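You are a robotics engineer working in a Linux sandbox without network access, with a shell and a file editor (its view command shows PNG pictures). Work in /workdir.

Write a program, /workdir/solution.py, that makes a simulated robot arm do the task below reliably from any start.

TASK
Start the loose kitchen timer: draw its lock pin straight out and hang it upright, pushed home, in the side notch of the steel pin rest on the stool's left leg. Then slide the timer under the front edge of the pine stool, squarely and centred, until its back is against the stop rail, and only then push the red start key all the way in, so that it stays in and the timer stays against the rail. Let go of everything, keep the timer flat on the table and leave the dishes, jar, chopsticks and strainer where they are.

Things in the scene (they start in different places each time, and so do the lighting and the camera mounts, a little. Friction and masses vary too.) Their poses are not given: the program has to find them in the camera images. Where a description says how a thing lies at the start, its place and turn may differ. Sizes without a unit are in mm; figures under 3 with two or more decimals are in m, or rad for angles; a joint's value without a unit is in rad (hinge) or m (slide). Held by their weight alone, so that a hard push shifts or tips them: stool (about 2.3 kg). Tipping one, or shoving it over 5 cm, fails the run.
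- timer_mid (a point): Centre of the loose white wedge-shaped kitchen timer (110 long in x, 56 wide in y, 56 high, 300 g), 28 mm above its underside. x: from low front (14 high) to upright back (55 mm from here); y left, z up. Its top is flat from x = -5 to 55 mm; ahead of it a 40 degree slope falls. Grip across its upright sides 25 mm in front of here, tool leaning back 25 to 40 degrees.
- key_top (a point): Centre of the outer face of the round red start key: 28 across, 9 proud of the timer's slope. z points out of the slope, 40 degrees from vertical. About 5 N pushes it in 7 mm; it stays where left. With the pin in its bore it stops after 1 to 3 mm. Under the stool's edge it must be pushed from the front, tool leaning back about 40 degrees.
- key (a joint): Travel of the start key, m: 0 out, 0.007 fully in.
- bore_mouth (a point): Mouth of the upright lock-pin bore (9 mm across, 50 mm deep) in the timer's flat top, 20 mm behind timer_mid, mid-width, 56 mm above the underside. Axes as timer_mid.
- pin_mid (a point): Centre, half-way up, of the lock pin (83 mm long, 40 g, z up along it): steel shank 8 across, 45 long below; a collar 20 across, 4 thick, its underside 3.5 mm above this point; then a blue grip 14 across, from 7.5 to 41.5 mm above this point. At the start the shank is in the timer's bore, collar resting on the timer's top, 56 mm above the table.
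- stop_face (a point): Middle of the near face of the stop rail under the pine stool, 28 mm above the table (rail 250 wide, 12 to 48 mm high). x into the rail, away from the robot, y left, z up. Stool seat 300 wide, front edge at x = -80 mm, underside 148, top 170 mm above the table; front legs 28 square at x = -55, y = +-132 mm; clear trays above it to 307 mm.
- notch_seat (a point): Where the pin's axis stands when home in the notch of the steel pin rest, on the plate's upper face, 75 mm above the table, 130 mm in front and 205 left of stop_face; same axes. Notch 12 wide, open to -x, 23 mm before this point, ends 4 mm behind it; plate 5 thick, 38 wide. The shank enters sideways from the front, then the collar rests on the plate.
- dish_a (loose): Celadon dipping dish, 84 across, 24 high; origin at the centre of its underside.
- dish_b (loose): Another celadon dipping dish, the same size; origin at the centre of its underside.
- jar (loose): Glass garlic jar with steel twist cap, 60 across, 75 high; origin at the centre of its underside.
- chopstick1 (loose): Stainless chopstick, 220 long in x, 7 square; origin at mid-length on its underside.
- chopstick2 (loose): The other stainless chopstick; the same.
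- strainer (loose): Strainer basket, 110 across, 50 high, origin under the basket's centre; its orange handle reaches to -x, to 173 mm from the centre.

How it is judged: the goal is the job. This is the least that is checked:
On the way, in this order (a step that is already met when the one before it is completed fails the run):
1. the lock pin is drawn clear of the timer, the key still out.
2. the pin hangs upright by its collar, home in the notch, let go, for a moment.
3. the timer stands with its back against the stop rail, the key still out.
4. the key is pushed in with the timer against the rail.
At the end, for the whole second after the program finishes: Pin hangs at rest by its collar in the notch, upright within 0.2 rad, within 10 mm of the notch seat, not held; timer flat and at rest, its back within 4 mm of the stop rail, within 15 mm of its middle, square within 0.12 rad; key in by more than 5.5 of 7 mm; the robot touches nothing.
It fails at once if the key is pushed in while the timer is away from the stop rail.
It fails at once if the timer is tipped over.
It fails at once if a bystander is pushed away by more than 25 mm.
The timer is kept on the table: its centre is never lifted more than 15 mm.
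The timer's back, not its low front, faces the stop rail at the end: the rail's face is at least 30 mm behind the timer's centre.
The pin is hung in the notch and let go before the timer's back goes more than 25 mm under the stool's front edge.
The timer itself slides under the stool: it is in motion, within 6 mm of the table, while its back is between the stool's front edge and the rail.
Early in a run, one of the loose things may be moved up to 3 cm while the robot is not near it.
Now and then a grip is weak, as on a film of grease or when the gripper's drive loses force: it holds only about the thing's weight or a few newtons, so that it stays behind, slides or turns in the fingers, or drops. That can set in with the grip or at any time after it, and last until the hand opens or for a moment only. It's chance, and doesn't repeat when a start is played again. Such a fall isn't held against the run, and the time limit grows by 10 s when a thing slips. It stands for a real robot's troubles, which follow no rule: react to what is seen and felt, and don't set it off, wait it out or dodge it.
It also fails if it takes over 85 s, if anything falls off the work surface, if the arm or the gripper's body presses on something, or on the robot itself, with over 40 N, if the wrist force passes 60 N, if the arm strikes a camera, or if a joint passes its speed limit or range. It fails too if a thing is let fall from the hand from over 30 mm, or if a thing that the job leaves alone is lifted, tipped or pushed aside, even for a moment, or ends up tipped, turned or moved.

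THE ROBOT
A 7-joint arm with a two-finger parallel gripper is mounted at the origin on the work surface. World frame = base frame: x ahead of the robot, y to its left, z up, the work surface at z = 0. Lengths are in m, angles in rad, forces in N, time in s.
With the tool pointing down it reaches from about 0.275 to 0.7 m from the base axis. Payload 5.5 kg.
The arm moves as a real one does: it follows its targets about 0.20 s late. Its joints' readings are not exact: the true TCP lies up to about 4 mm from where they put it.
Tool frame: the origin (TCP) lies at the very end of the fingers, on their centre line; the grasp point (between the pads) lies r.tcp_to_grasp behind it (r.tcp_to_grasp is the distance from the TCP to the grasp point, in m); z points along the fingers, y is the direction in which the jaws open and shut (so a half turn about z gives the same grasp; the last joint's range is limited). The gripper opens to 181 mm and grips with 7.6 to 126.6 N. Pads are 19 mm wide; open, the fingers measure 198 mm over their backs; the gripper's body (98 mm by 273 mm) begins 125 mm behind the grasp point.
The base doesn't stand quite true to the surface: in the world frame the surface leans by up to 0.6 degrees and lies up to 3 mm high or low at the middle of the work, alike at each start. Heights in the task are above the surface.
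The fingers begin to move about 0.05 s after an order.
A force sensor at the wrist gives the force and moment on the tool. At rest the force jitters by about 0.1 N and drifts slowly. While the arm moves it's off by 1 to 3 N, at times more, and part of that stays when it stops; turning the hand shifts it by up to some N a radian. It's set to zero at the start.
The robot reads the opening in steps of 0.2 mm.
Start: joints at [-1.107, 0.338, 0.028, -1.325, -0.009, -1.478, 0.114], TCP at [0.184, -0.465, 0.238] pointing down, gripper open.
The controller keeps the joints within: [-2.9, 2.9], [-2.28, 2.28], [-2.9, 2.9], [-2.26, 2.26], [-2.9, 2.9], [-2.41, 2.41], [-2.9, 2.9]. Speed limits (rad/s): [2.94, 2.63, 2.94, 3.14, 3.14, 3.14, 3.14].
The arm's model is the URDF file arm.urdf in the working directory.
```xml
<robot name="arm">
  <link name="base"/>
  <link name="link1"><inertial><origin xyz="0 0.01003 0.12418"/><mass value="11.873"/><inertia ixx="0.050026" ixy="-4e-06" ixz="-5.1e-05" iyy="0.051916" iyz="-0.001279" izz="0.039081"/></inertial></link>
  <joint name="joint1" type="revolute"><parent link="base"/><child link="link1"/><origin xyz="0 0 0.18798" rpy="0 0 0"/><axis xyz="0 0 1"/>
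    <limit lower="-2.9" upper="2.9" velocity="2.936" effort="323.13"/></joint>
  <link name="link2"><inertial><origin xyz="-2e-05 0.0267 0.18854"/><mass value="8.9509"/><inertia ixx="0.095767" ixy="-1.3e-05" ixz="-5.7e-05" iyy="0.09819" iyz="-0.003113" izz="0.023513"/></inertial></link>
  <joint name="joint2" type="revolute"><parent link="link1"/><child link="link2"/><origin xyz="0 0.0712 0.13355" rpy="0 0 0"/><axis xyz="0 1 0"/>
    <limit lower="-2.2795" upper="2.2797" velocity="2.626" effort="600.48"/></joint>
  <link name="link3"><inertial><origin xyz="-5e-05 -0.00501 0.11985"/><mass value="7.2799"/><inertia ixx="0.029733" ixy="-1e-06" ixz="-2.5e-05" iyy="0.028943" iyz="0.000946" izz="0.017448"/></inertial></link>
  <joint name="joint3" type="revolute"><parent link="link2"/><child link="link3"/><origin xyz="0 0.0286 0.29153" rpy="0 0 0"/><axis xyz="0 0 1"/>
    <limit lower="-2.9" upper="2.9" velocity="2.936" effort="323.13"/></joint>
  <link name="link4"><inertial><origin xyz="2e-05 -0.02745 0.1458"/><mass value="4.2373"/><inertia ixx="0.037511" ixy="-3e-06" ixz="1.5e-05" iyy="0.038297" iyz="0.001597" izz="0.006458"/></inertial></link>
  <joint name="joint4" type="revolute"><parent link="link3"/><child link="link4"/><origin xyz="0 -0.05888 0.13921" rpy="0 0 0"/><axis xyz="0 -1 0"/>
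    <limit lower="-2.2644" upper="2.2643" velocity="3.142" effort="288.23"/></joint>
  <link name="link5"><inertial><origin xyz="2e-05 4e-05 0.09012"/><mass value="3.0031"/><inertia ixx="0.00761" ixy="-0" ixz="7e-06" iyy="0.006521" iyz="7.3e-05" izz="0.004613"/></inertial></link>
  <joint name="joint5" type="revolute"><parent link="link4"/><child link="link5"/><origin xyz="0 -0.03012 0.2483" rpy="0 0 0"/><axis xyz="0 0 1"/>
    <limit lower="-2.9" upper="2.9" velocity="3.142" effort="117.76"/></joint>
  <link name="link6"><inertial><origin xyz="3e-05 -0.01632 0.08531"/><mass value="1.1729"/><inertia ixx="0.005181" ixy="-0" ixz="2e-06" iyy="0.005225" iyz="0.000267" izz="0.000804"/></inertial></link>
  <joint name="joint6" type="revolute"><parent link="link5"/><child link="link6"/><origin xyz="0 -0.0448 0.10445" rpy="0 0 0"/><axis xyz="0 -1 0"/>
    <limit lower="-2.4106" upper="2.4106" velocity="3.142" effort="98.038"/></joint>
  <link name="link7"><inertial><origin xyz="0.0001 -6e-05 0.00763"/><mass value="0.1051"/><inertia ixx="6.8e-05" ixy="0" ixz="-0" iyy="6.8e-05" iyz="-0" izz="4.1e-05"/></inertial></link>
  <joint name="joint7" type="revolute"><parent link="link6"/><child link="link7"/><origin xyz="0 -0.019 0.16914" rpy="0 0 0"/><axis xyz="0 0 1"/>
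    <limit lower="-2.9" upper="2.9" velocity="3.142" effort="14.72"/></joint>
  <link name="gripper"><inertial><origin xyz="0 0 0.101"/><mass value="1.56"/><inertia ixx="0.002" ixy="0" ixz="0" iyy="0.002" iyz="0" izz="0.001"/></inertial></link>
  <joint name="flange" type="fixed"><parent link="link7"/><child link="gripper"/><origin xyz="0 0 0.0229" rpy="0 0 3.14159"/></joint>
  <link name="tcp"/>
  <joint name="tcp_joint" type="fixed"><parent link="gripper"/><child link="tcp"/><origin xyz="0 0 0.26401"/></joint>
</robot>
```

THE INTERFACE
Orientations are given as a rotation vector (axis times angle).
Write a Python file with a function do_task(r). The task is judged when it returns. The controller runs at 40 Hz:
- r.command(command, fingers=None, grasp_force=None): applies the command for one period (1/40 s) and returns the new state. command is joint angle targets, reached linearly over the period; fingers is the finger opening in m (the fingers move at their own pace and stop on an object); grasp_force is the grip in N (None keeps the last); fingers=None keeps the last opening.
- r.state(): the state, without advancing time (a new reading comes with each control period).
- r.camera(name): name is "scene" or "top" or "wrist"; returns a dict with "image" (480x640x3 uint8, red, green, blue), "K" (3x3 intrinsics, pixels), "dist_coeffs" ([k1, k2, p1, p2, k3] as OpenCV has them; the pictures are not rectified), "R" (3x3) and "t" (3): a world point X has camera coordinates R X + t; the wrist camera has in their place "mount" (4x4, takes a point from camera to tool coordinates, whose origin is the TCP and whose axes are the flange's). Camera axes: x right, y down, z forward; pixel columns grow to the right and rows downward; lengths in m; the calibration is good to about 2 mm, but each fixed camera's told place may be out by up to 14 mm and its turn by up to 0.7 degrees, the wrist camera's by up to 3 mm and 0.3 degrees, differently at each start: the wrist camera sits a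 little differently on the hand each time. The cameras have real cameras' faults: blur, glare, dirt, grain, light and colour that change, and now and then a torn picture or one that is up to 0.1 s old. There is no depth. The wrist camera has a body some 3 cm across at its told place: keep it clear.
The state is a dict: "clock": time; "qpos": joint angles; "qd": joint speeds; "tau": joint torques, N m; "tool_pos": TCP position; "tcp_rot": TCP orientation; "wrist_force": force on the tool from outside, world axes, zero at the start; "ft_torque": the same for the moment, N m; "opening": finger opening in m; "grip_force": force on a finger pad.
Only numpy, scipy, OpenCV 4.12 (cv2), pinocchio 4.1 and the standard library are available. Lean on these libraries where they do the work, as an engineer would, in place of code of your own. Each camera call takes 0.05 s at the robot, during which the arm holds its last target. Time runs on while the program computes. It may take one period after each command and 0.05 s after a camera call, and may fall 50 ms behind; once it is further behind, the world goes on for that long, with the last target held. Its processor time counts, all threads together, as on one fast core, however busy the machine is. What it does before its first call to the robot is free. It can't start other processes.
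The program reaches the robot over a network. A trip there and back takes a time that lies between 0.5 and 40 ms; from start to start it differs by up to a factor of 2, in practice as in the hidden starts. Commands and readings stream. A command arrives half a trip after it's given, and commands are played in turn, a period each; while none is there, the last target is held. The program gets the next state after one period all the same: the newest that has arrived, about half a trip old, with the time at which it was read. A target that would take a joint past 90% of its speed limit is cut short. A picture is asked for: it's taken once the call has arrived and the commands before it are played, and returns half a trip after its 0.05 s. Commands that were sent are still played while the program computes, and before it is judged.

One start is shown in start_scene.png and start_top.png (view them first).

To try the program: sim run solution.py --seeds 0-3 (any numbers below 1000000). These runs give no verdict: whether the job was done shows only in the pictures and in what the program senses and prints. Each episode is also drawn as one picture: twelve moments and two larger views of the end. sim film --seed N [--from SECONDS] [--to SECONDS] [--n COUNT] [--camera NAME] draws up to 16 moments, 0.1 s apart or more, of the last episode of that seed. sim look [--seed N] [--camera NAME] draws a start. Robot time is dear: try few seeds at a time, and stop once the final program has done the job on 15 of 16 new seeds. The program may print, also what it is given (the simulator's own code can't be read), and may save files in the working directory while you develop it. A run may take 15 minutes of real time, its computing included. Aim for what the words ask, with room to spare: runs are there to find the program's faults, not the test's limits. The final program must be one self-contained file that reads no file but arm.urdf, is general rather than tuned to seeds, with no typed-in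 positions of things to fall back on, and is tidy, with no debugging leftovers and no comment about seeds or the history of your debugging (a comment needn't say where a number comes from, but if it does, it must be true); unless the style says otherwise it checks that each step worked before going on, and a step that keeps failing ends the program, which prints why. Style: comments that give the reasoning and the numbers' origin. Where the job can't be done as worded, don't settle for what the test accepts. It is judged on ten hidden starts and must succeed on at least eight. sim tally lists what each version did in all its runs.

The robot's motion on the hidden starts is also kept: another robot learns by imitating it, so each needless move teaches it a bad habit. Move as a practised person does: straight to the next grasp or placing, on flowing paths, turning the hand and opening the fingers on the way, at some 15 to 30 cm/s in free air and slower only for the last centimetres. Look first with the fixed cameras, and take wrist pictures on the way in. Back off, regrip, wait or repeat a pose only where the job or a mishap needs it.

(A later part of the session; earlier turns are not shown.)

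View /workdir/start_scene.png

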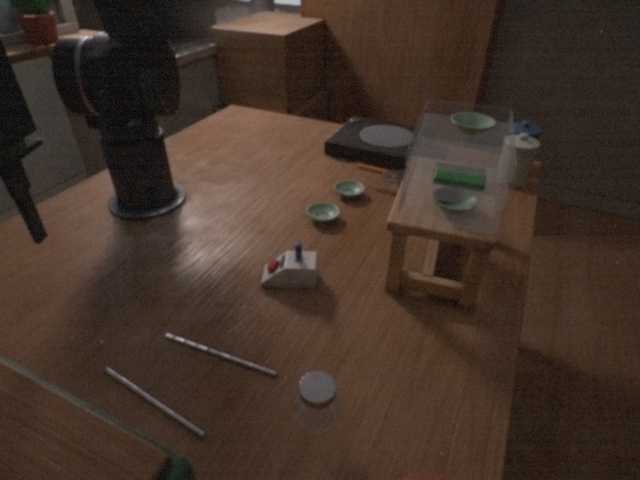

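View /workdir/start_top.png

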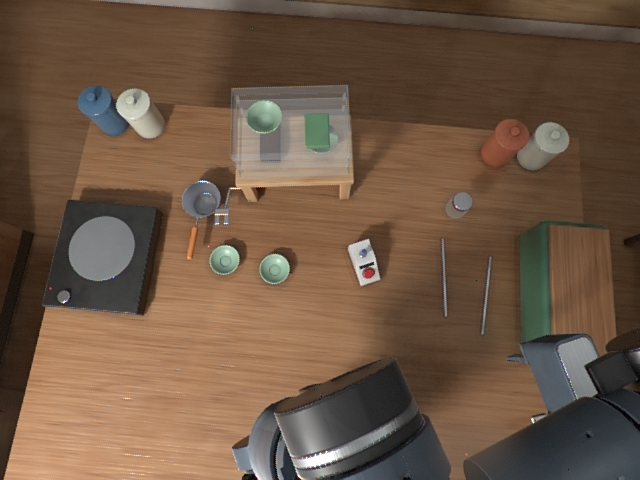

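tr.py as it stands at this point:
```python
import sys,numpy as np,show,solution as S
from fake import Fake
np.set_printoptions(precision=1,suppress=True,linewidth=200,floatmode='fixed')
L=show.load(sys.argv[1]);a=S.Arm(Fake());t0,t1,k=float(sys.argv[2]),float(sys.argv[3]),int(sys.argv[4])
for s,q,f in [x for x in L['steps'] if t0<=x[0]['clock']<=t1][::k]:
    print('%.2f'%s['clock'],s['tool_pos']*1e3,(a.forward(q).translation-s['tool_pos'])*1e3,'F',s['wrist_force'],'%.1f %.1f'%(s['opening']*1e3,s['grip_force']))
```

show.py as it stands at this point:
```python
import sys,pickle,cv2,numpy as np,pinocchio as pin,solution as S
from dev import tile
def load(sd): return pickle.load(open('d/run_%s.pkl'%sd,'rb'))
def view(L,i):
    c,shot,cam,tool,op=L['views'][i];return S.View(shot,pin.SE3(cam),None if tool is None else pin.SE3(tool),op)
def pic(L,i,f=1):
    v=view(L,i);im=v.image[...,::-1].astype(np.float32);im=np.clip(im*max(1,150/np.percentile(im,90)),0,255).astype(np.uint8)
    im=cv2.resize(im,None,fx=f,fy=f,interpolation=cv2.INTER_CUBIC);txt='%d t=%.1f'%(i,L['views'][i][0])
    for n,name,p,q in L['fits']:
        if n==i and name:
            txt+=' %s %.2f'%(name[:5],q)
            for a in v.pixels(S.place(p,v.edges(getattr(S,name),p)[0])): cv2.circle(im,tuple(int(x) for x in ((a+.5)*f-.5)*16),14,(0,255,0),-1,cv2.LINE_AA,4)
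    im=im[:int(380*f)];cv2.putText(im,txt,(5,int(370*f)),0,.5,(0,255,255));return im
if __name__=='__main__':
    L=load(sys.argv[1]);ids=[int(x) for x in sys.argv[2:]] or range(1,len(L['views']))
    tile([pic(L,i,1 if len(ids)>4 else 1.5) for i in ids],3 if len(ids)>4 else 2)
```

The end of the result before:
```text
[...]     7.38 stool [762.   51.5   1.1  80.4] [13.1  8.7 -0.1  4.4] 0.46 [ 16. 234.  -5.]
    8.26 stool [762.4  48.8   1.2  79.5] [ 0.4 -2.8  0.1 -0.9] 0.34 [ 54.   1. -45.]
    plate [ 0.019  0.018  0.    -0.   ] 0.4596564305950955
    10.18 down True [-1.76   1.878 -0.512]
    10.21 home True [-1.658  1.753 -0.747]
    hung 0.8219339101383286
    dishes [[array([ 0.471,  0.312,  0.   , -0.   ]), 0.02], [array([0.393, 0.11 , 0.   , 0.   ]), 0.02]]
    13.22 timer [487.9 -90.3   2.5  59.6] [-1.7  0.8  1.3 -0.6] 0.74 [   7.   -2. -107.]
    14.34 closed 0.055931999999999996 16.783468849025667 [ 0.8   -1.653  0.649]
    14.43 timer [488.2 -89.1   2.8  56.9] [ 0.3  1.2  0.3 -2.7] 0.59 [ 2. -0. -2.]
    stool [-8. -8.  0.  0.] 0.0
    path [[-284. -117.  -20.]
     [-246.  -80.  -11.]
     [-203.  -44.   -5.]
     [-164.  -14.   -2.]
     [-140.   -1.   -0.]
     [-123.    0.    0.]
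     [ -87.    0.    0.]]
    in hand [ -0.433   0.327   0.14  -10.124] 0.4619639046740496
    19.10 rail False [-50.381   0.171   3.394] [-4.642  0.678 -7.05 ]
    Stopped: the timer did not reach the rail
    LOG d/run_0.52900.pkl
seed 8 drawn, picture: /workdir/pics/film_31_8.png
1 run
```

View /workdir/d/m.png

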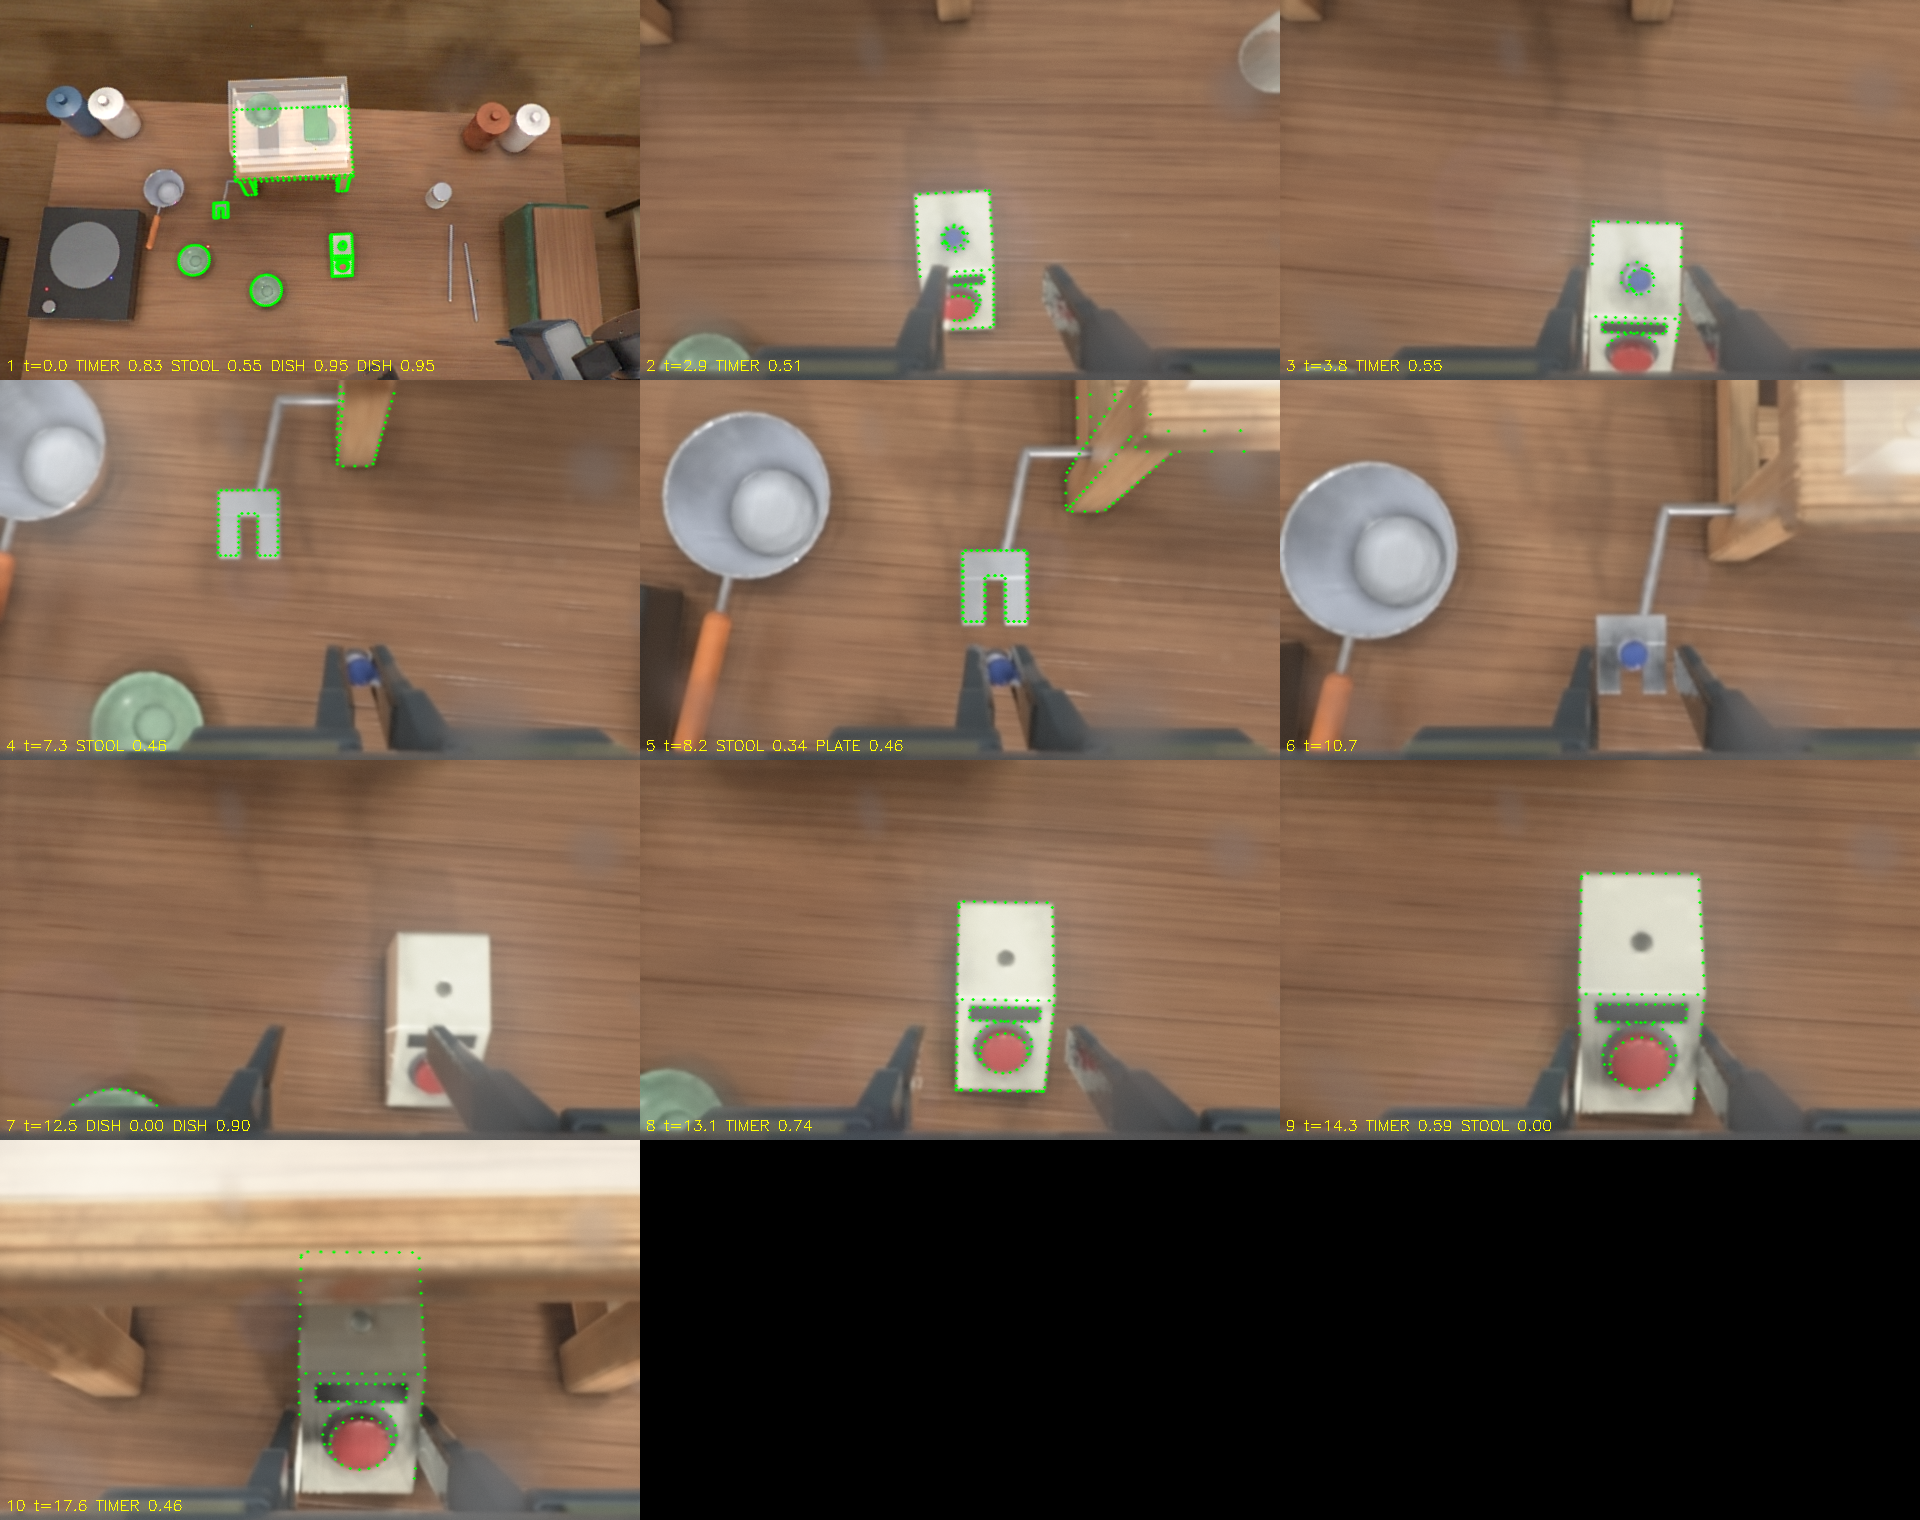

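```bash
cd /workdir; python tr.py 8 4.2 6.3 3; echo; python tr.py 8 8.2 10.9 2; echo; python tr.py 8 14 19.2 3
```

View /workdir/pics/film_31_8.png

```text
4.22 [511.5 -89.1  88.6] [  0.3  -0.7 -15.0] F [0.4 0.3 0.4] 28.3 0.0
4.29 [511.9 -89.3  84.2] [  0.5  -0.4 -14.2] F [ 1.1 -0.1 -0.1] 28.1 0.0
4.37 [511.8 -89.6  78.9] [ 0.6 -0.1 -9.7] F [ 0.5  0.9 -0.1] 28.1 0.0
4.44 [511.6 -90.0  73.9] [ 0.9  0.4 -4.8] F [ 0.9 -0.3 -0.1] 28.1 0.0
4.52 [511.4 -90.4  70.7] [ 1.1  0.7 -1.6] F [ 0.7 -0.1 -0.4] 28.1 0.0
4.59 [511.6 -90.4  69.5] [ 0.8  0.7 -0.4] F [0.7 0.5 0.4] 28.1 0.0
4.67 [512.1 -90.2  69.4] [ 0.3  0.5 -0.3] F [0.7 0.5 0.5] 28.1 0.0
4.74 [512.4 -90.0  69.4] [ 0.1  0.3 -0.3] F [0.9 0.2 0.1] 19.1 0.0
4.82 [512.5 -89.9  69.4] [-0.0  0.2 -0.3] F [0.7 0.5 0.4] 13.5 15.0
4.89 [512.5 -89.9  69.4] [-0.0  0.2 -0.0] F [ 0.7 -0.1  0.8] 13.5 15.0
4.97 [512.5 -89.8  69.4] [-0.0  0.1  1.1] F [0.8 0.1 0.8] 13.5 15.0
5.04 [512.5 -89.8  69.4] [-0.0  0.2  3.4] F [ 0.7 -0.1  0.8] 13.5 15.0
5.12 [512.5 -89.8  69.4] [-0.0  0.1  7.1] F [0.7 0.1 0.7] 13.5 15.0
5.19 [512.1 -90.2  69.5] [ 0.3  0.5 11.9] F [ 1.6  1.9 -0.6] 13.5 15.0
5.27 [510.3 -92.4  70.8] [ 2.1  2.7 16.4] F [ 1.6  0.5 -1.0] 13.5 15.0
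5.34 [508.1 -93.2  73.9] [ 4.3  3.5 19.2] F [-0.2 -0.2 -1.4] 13.5 15.0
5.42 [508.7 -92.9  79.9] [ 3.7  3.2 19.3] F [ 0.3 -0.6 -1.3] 13.5 15.0
5.49 [510.5 -92.0  86.9] [ 2.0  2.3 18.2] F [ 0.2 -0.3 -0.6] 13.5 15.0
5.57 [511.6 -91.1  93.7] [ 0.8  1.5 17.5] F [ 0.2  0.1 -0.3] 13.5 15.0
5.64 [512.1 -90.5  99.9] [ 0.4  0.8 17.0] F [-0.0 -0.5 -0.5] 13.5 15.0
5.72 [512.3 -90.2 105.9] [ 0.2  0.5 15.9] F [ 0.2 -0.2 -1.2] 13.5 15.0
5.79 [512.4 -89.9 111.7] [ 0.0  0.3 13.8] F [ 1.2  0.6 -0.3] 13.5 15.0
5.87 [512.6 -89.8 117.2] [-0.2  0.5 10.6] F [ 0.7  0.3 -0.1] 13.5 15.0
5.94 [512.8 -89.7 121.8] [-0.2  2.0  7.1] F [0.7 0.1 0.3] 13.5 15.0
6.02 [512.9 -89.5 125.2] [0.0 5.6 3.9] F [ 1.1 -0.4  0.2] 13.5 15.0
6.09 [512.8 -88.7 127.2] [ 0.5 11.2  1.7] F [ 0.3 -0.8 -0.0] 13.5 15.0
6.17 [512.8 -86.5 128.2] [ 1.3 18.5  0.5] F [ 1.3 -0.7 -0.2] 13.5 15.0
6.24 [513.0 -81.4 128.8] [ 2.1 26.2 -0.3] F [ 0.2 -0.7  0.3] 13.5 15.0

8.28 [574.8 240.9 103.4] [ 4.1  1.5 -3.3] F [ 1.3  0.5 -0.6] 13.5 15.0
8.33 [576.3 240.8 101.9] [ 2.9  1.3 -1.9] F [ 1.6  0.1 -0.0] 13.5 15.0
8.38 [577.3 240.9 101.0] [ 2.3  0.6 -1.0] F [ 0.9  0.2 -0.8] 13.5 15.0
8.43 [577.9 241.2 100.5] [ 2.4 -0.3 -0.5] F [ 0.9  0.5 -0.4] 13.5 15.0
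8.48 [578.4 241.5 100.5] [ 3.0 -1.2 -0.4] F [ 0.7  0.4 -0.5] 13.5 15.0
8.53 [578.9 241.6 100.6] [ 3.8 -1.4 -0.6] F [ 0.3  0.5 -0.3] 13.5 15.0
8.58 [579.5 241.5 100.8] [ 5.0 -1.3 -0.7] F [ 0.5  0.3 -0.1] 13.5 15.0
8.63 [580.3 241.3 100.9] [ 6.2 -0.9 -0.8] F [0.4 0.5 0.4] 13.5 15.0
8.68 [581.4 241.1 101.0] [ 7.4 -0.4 -0.9] F [ 0.8  0.4 -0.0] 13.5 15.0
8.73 [582.8 240.9 100.9] [ 8.5 -0.1 -0.9] F [ 0.5  0.7 -0.2] 13.5 15.0
8.78 [584.5 240.8 100.9] [ 9.3  0.2 -0.8] F [ 0.3  0.8 -0.2] 13.5 15.0
8.83 [586.5 240.8 100.7] [ 9.8  0.4 -0.7] F [ 0.2  0.5 -0.9] 13.5 15.0
8.88 [588.6 240.8 100.6] [10.2  0.6 -0.5] F [ 1.5  0.5 -0.4] 13.5 15.0
8.93 [591.0 240.8 100.4] [10.3  0.8 -0.4] F [ 1.0  0.2 -1.1] 13.5 15.0
8.98 [593.4 240.9 100.3] [10.4  0.9 -0.2] F [ 1.3  0.4 -0.3] 13.5 15.0
9.03 [595.8 240.9 100.2] [10.5  1.0 -0.1] F [ 1.5  0.1 -0.7] 13.5 15.0
9.08 [598.2 241.1 100.1] [10.3  1.1 -0.1] F [0.5 0.2 0.3] 13.5 15.0
9.13 [600.7 241.2 100.1] [ 9.9  1.1 -0.0] F [ 1.3 -0.7 -0.2] 13.5 15.0
9.18 [603.2 241.4 100.1] [ 9.2  1.1 -0.1] F [ 0.5  0.1 -0.5] 13.5 15.0
9.23 [605.5 241.6 100.1] [ 8.2  1.0 -0.3] F [ 0.5  0.3 -0.7] 13.5 15.0
9.28 [607.8 241.7 100.1] [ 6.9  1.0 -1.0] F [0.7 1.0 0.0] 13.5 15.0
9.33 [609.8 241.9 100.1] [ 5.6  0.9 -2.3] F [ 0.8  0.5 -0.3] 13.5 15.0
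9.38 [611.6 242.0  99.9] [ 4.3  0.8 -3.6] F [1.3 0.3 0.4] 13.5 15.0
9.43 [613.0 242.1  99.6] [ 3.0  0.7 -4.7] F [ 0.9  0.3 -0.7] 13.5 15.0
9.48 [614.1 242.2  98.9] [ 2.1  0.6 -5.5] F [ 0.6  0.7 -0.3] 13.5 15.0
9.53 [614.7 242.3  97.8] [ 1.6  0.5 -5.7] F [ 0.5  0.7 -0.2] 13.5 15.0
9.58 [614.8 242.4  96.5] [ 1.7  0.4 -5.2] F [0.8 0.4 0.4] 13.5 15.0
9.63 [614.6 242.5  95.0] [ 1.9  0.3 -4.6] F [ 0.8  0.1 -0.0] 13.5 15.0
9.68 [614.3 242.7  93.7] [ 2.2  0.1 -3.8] F [0.3 0.1 0.3] 13.5 15.0
9.73 [614.3 243.0  92.6] [ 2.2 -0.2 -3.3] F [ 0.5 -0.1  0.1] 13.5 15.0
9.78 [615.0 243.5  91.7] [ 1.5 -0.7 -3.1] F [1.2 0.1 0.2] 13.5 15.0
9.83 [615.7 244.0  91.1] [ 0.8 -1.2 -3.0] F [ 1.2  0.3 -0.3] 13.5 15.0
9.88 [616.2 244.4  90.6] [ 0.3 -1.6 -3.1] F [ 1.0  0.2 -0.1] 13.5 15.0
9.93 [616.8 244.7  90.2] [-0.3 -1.9 -3.4] F [1.0 0.4 0.0] 13.5 15.0
9.98 [617.2 245.0  89.9] [-0.7 -2.2 -3.7] F [ 0.4 -0.3 -0.2] 13.5 15.0
10.03 [617.5 245.2  89.5] [-1.0 -2.4 -3.9] F [-1.3 -0.2  0.1] 13.5 15.0
10.08 [617.7 245.4  89.1] [-1.2 -2.6 -4.0] F [-2.2 -0.3  0.9] 13.5 15.0
10.13 [617.7 245.2  88.3] [-1.2 -2.4 -3.9] F [-1.7  0.7  0.4] 13.5 15.0
10.18 [617.6 244.8  87.5] [-1.1 -2.0 -3.7] F [-3.8  2.0 12.6] 13.5 15.0
10.23 [617.8 244.7  87.2] [-0.2 -0.0  0.1] F [-7.1  3.0 26.9] 13.5 15.0
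10.28 [618.0 244.8  87.1] [-0.3 -0.1  0.2] F [-7.7  2.5 29.0] 13.5 15.0
10.33 [617.9 244.7  86.8] [-0.2  0.0  0.5] F [1.7 0.9 2.0] 18.2 0.0
10.38 [617.9 244.5  86.4] [-0.2  0.2  0.9] F [1.2 0.5 0.9] 27.1 0.0
10.43 [617.8 244.3  86.2] [-1.3  0.3  2.0] F [0.9 0.1 0.7] 35.2 0.0
10.48 [617.8 244.2  86.1] [-4.9  0.1  4.8] F [ 0.7 -0.2 -0.1] 38.2 0.0
10.53 [617.8 244.1  86.1] [-10.4  -0.3   9.0] F [0.8 0.3 0.1] 39.4 0.0
10.58 [617.8 244.1  86.0] [-16.4  -0.8  13.5] F [1.5 0.3 0.3] 39.9 0.0
10.63 [616.9 243.6  86.6] [-21.5  -0.7  17.5] F [2.2 0.7 0.0] 39.9 0.0
10.68 [614.2 242.4  88.2] [-24.2   0.1  19.9] F [ 2.1  1.0 -0.4] 39.9 0.0
10.81 [600.7 241.2  97.8] [-13.9   1.0  12.8] F [ 0.0 -0.4 -0.2] 39.9 0.0
10.86 [595.8 242.4 102.8] [-10.0  -0.4   8.5] F [-0.8  0.3  0.4] 39.9 0.0

14.02 [465.7 -91.0  20.7] [ 2.6 -0.4 -5.3] F [0.5 0.6 0.1] 74.1 0.0
14.09 [466.6 -90.8  18.1] [ 1.7 -0.6 -2.7] F [ 0.2  0.8 -0.6] 74.1 0.0
14.17 [467.5 -90.8  17.0] [ 0.8 -0.7 -1.7] F [ 0.6  0.2 -0.1] 74.1 0.0
14.24 [468.2 -90.8  16.7] [ 0.1 -0.7 -1.4] F [1.1 0.2 0.1] 72.5 0.0
14.32 [468.5 -90.8  16.6] [-0.2 -0.7 -1.3] F [1.0 0.3 0.3] 60.4 0.0
14.47 [468.8 -90.8  16.4] [-0.5 -0.6 -1.0] F [-6.0  1.0 25.6] 55.9 15.0
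14.55 [468.9 -90.8  16.4] [-0.5 -0.6 -0.9] F [-5.8  0.8 23.7] 55.9 15.0
14.62 [468.9 -90.8  16.4] [-0.3 -0.3 -0.7] F [-5.6  1.0 23.7] 55.9 15.0
14.70 [468.8 -90.8  16.4] [ 0.2  0.2 -0.5] F [-5.6  0.9 23.7] 55.9 15.0
14.78 [468.9 -90.8  16.4] [ 1.0  1.2 -0.3] F [-5.6  1.0 23.6] 55.9 15.0
14.85 [468.9 -90.8  16.4] [ 2.2  2.6 -0.1] F [-5.8  0.9 23.4] 55.9 15.0
14.93 [468.9 -90.6  16.5] [3.7 4.3 0.1] F [-0.7 -5.5 18.2] 55.9 15.0
15.00 [469.2 -89.5  16.5] [5.6 5.7 0.3] F [-1.6 -6.2 21.5] 55.9 15.1
15.07 [469.7 -88.1  16.4] [7.9 7.5 0.5] F [-1.7 -5.9 23.4] 55.9 15.1
15.15 [470.3 -86.0  16.3] [10.5  9.1  0.8] F [-2.7 -5.8 23.4] 55.9 15.1
15.22 [472.2 -82.8  16.4] [12.4 10.3  0.8] F [-1.3 -2.3  9.0] 55.9 15.0
15.30 [474.7 -79.4  16.4] [14.4 11.8  0.9] F [-2.0 -2.1 10.8] 55.9 15.0
15.38 [478.0 -75.8  16.4] [16.1 13.6  0.9] F [-1.4 -1.3  6.8] 55.9 15.0
15.45 [481.7 -71.4  16.5] [17.9 15.1  0.8] F [-1.7 -1.4  7.3] 55.9 15.0
15.53 [486.0 -66.6  16.5] [19.5 16.6  0.8] F [-1.7 -1.4  8.4] 55.9 15.0
15.60 [491.0 -61.3  16.5] [20.9 17.9  0.8] F [-1.4 -1.7  8.2] 55.9 15.0
15.68 [496.4 -55.6  16.4] [22.1 19.0  0.8] F [-1.0 -1.2 10.6] 55.9 15.0
15.75 [502.3 -49.6  16.4] [23.1 19.8  0.9] F [-1.3 -3.2 11.2] 55.9 15.0
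15.82 [508.6 -43.3  16.4] [23.7 20.3  1.0] F [-2.8 -3.7 13.5] 55.9 15.0
15.90 [515.2 -36.9  16.5] [24.2 20.5  1.1] F [-1.7 -3.5 14.4] 55.9 15.0
15.97 [522.0 -30.3  16.5] [24.6 20.6  1.2] F [-2.5 -3.5 13.7] 55.9 15.0
16.05 [528.9 -23.7  16.5] [24.9 20.6  1.3] F [-2.7 -2.6 14.4] 55.9 15.0
16.12 [535.8 -17.1  16.5] [25.2 20.6  1.3] F [-2.6 -1.9 13.6] 55.9 15.0
16.20 [542.8 -10.6  16.5] [25.5 20.5  1.4] F [-1.7 -2.0 12.1] 55.9 15.0
16.27 [549.9  -4.1  16.6] [25.9 20.3  1.5] F [-2.1 -1.9 11.7] 55.9 15.0
16.35 [557.1   2.3  16.6] [26.3 20.0  1.5] F [-1.3 -1.7 11.0] 55.9 15.0
16.43 [564.4   8.5  16.6] [26.8 19.5  1.5] F [-2.6 -1.4  9.0] 55.9 15.0
16.50 [571.9  14.7  16.7] [27.6 18.6  1.5] F [-2.3 -1.1  9.3] 55.9 15.0
16.57 [579.5  20.5  16.7] [29.0 16.0  1.5] F [-2.5 -2.0  8.7] 55.9 15.0
16.65 [587.6  25.7  16.7] [30.3 11.6  1.4] F [-1.1 -0.0  2.6] 55.9 15.0
16.73 [596.6  29.0  16.9] [30.4  9.0  1.2] F [0.2 1.3 0.0] 55.9 15.0
16.80 [605.7  32.4  17.0] [29.9  6.3  1.1] F [ 0.1  0.5 -0.0] 55.9 15.0
16.88 [614.6  35.8  16.9] [28.9  3.5  1.1] F [ 0.5  0.9 -0.8] 55.9 15.0
16.95 [623.5  37.4  16.8] [27.3  2.5  1.1] F [-0.0  1.0  2.7] 55.9 15.0
17.02 [632.0  38.1  16.8] [25.3  2.3  1.0] F [-1.2 -0.1  5.9] 55.9 15.0
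17.10 [640.0  38.7  16.8] [23.1  2.2  0.9] F [-1.7  0.9  8.4] 55.9 15.0
17.18 [647.3  39.2  16.8] [20.6  2.1  0.9] F [-1.4  0.9  9.5] 55.9 15.0
17.25 [653.8  39.6  16.9] [18.2  1.9  0.9] F [-2.2 -0.1 11.1] 55.9 15.0
17.32 [659.5  40.1  16.9] [15.7  1.8  1.0] F [-2.3  0.1 11.5] 55.9 15.0
17.40 [664.4  40.4  16.9] [13.3  1.6  1.0] F [-1.8  0.9 11.2] 55.9 15.0
17.48 [668.4  40.7  16.9] [11.0  1.5  1.1] F [-2.5 -0.9 10.3] 55.9 15.0
17.55 [671.6  41.0  16.9] [9.0 1.3 1.1] F [-2.6 -0.1 10.3] 55.9 15.0
17.70 [675.8  41.3  16.9] [5.5 1.0 1.1] F [-2.1  0.5  8.5] 55.9 15.0
17.77 [676.8  41.4  17.0] [4.7 0.9 1.1] F [-1.9  0.3  8.3] 55.9 15.0
17.85 [677.5  41.5  17.0] [4.8 0.9 1.1] F [-1.6  0.0  6.6] 55.9 15.0
17.93 [677.9  41.6  17.0] [5.2 0.9 1.1] F [-1.5 -0.6  5.8] 55.9 15.0
18.00 [678.4  41.7  17.0] [5.6 0.9 1.1] F [-1.3 -0.1  4.6] 55.9 15.0
18.07 [679.2  41.8  17.0] [5.7 0.8 1.0] F [-0.4 -0.1  0.9] 55.9 15.0
18.15 [680.8  42.2  17.2] [5.0 0.5 0.8] F [ 0.3  0.2 -0.8] 55.9 15.0
18.23 [682.6  42.6  17.3] [4.2 0.2 0.7] F [ 0.6 -0.2 -1.5] 55.9 15.0
18.30 [683.9  42.7  17.3] [3.7 0.1 0.7] F [ 0.7  0.1 -1.2] 55.9 15.0
18.38 [685.1  42.8  17.4] [3.5 0.1 0.7] F [ 0.2  0.2 -1.2] 55.9 14.9
18.45 [685.4  42.8  17.1] [4.0 0.2 1.0] F [-6.2 -0.4 -0.7] 55.9 14.9
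18.52 [686.4  42.9  17.1] [3.9 0.2 0.9] F [-5.4 -0.3 -0.8] 55.9 14.9
18.60 [687.4  43.0  17.1] [3.8 0.1 0.9] F [-4.8 -0.2 -1.1] 55.9 14.9
18.68 [688.3  43.1  17.1] [3.9 0.1 0.9] F [-4.9 -0.3 -1.4] 55.9 14.9
18.75 [689.1  43.1  17.1] [3.9 0.1 0.9] F [-5.1 -0.3 -1.2] 55.9 14.9
18.82 [690.0  43.2  17.1] [3.6 0.1 0.9] F [-4.9 -0.1 -1.2] 55.9 14.9
18.90 [691.0  43.3  17.1] [2.7 0.0 0.9] F [-5.1 -0.1 -1.1] 55.9 14.9
18.98 [691.7  43.4  17.1] [ 1.9 -0.0  0.9] F [-5.2 -0.2 -1.1] 55.9 14.9
19.05 [692.1  43.4  17.1] [ 1.5 -0.1  1.0] F [-5.5 -0.0 -0.5] 55.9 14.9
```

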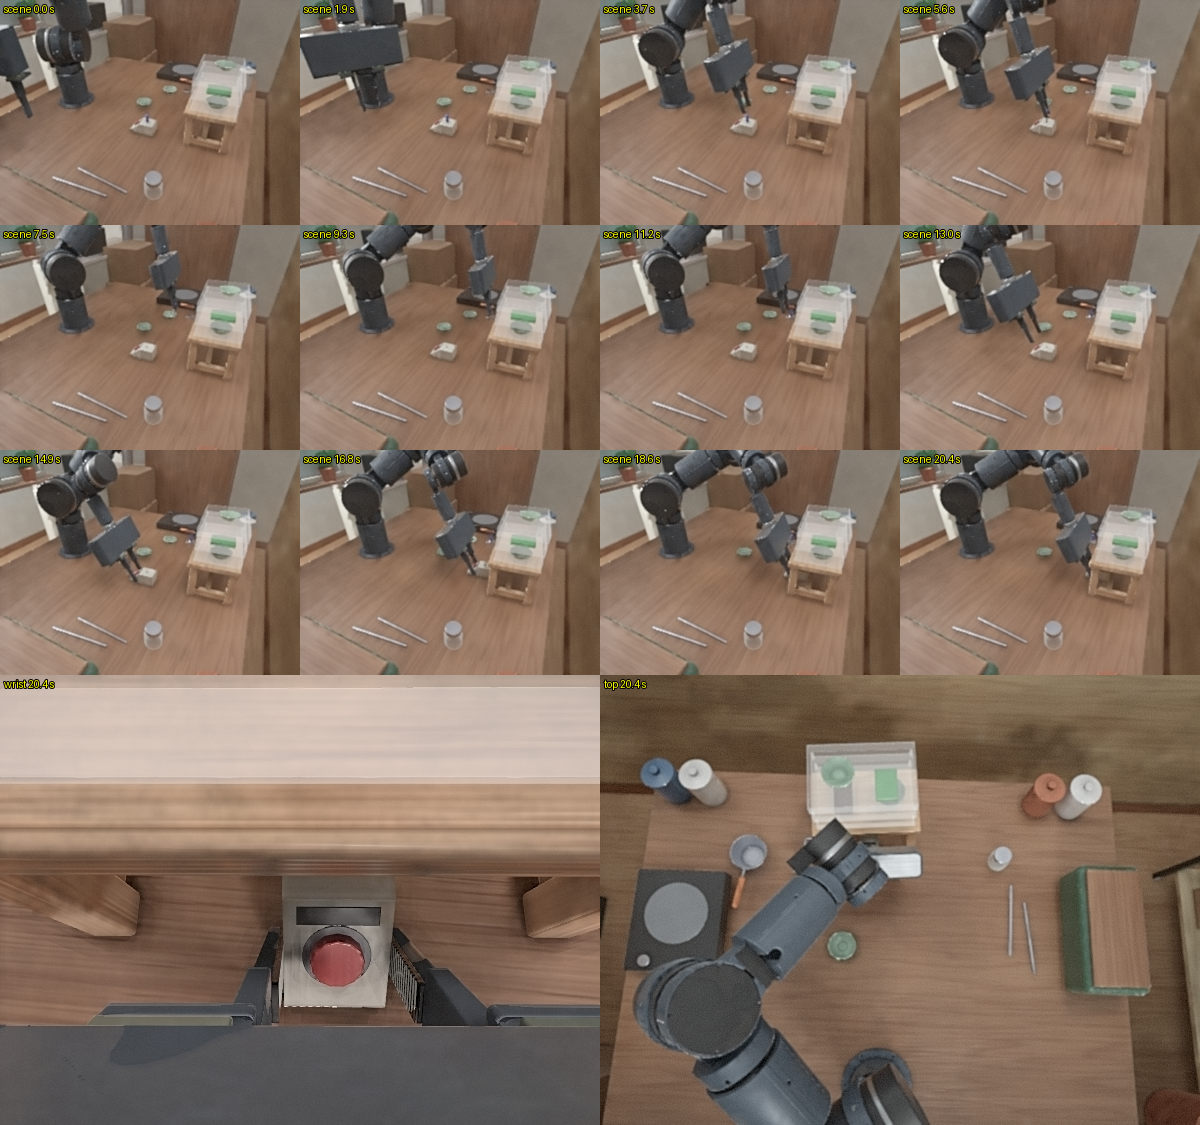

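```bash
cd /workdir; cat > b1.py <<'E'
import show,numpy as np,cv2
L=show.load(8);St=L['steps'];C=np.array([s['clock'] for s,q,f in St]);Q=np.array([q for s,q,f in St]);M=np.array([s['qpos'] for s,q,f in St]);T=np.array([s['tau'] for s,q,f in St])
from scipy.signal import lfilter
tt=np.arange(C[0],C[-1],.005);k=np.exp(-.005/.12)
im=np.full((7*200,1900,3),255,np.uint8)
for j in range(7):
    u=np.interp(tt-.105,C,Q[:,j])-Q[0,j];y=lfilter([1-k],[1,-k],u)+Q[0,j];e=M[:,j]-np.interp(C,tt,y);v=np.interp(C,tt,np.gradient(y,tt))
    X=C*98;cv2.line(im,(0,j*200+100),(1900,j*200+100),(200,200,200))
    for val,col in((e*1e4,(0,0,255)),(np.tanh(v*5)*90,(255,0,0))): cv2.polylines(im,[np.c_[X,j*200+100-val].astype(np.int32)],False,col,1,cv2.LINE_AA)
cv2.imwrite('d/m.png',im)
E
python b1.py
```

View /workdir/d/m.png

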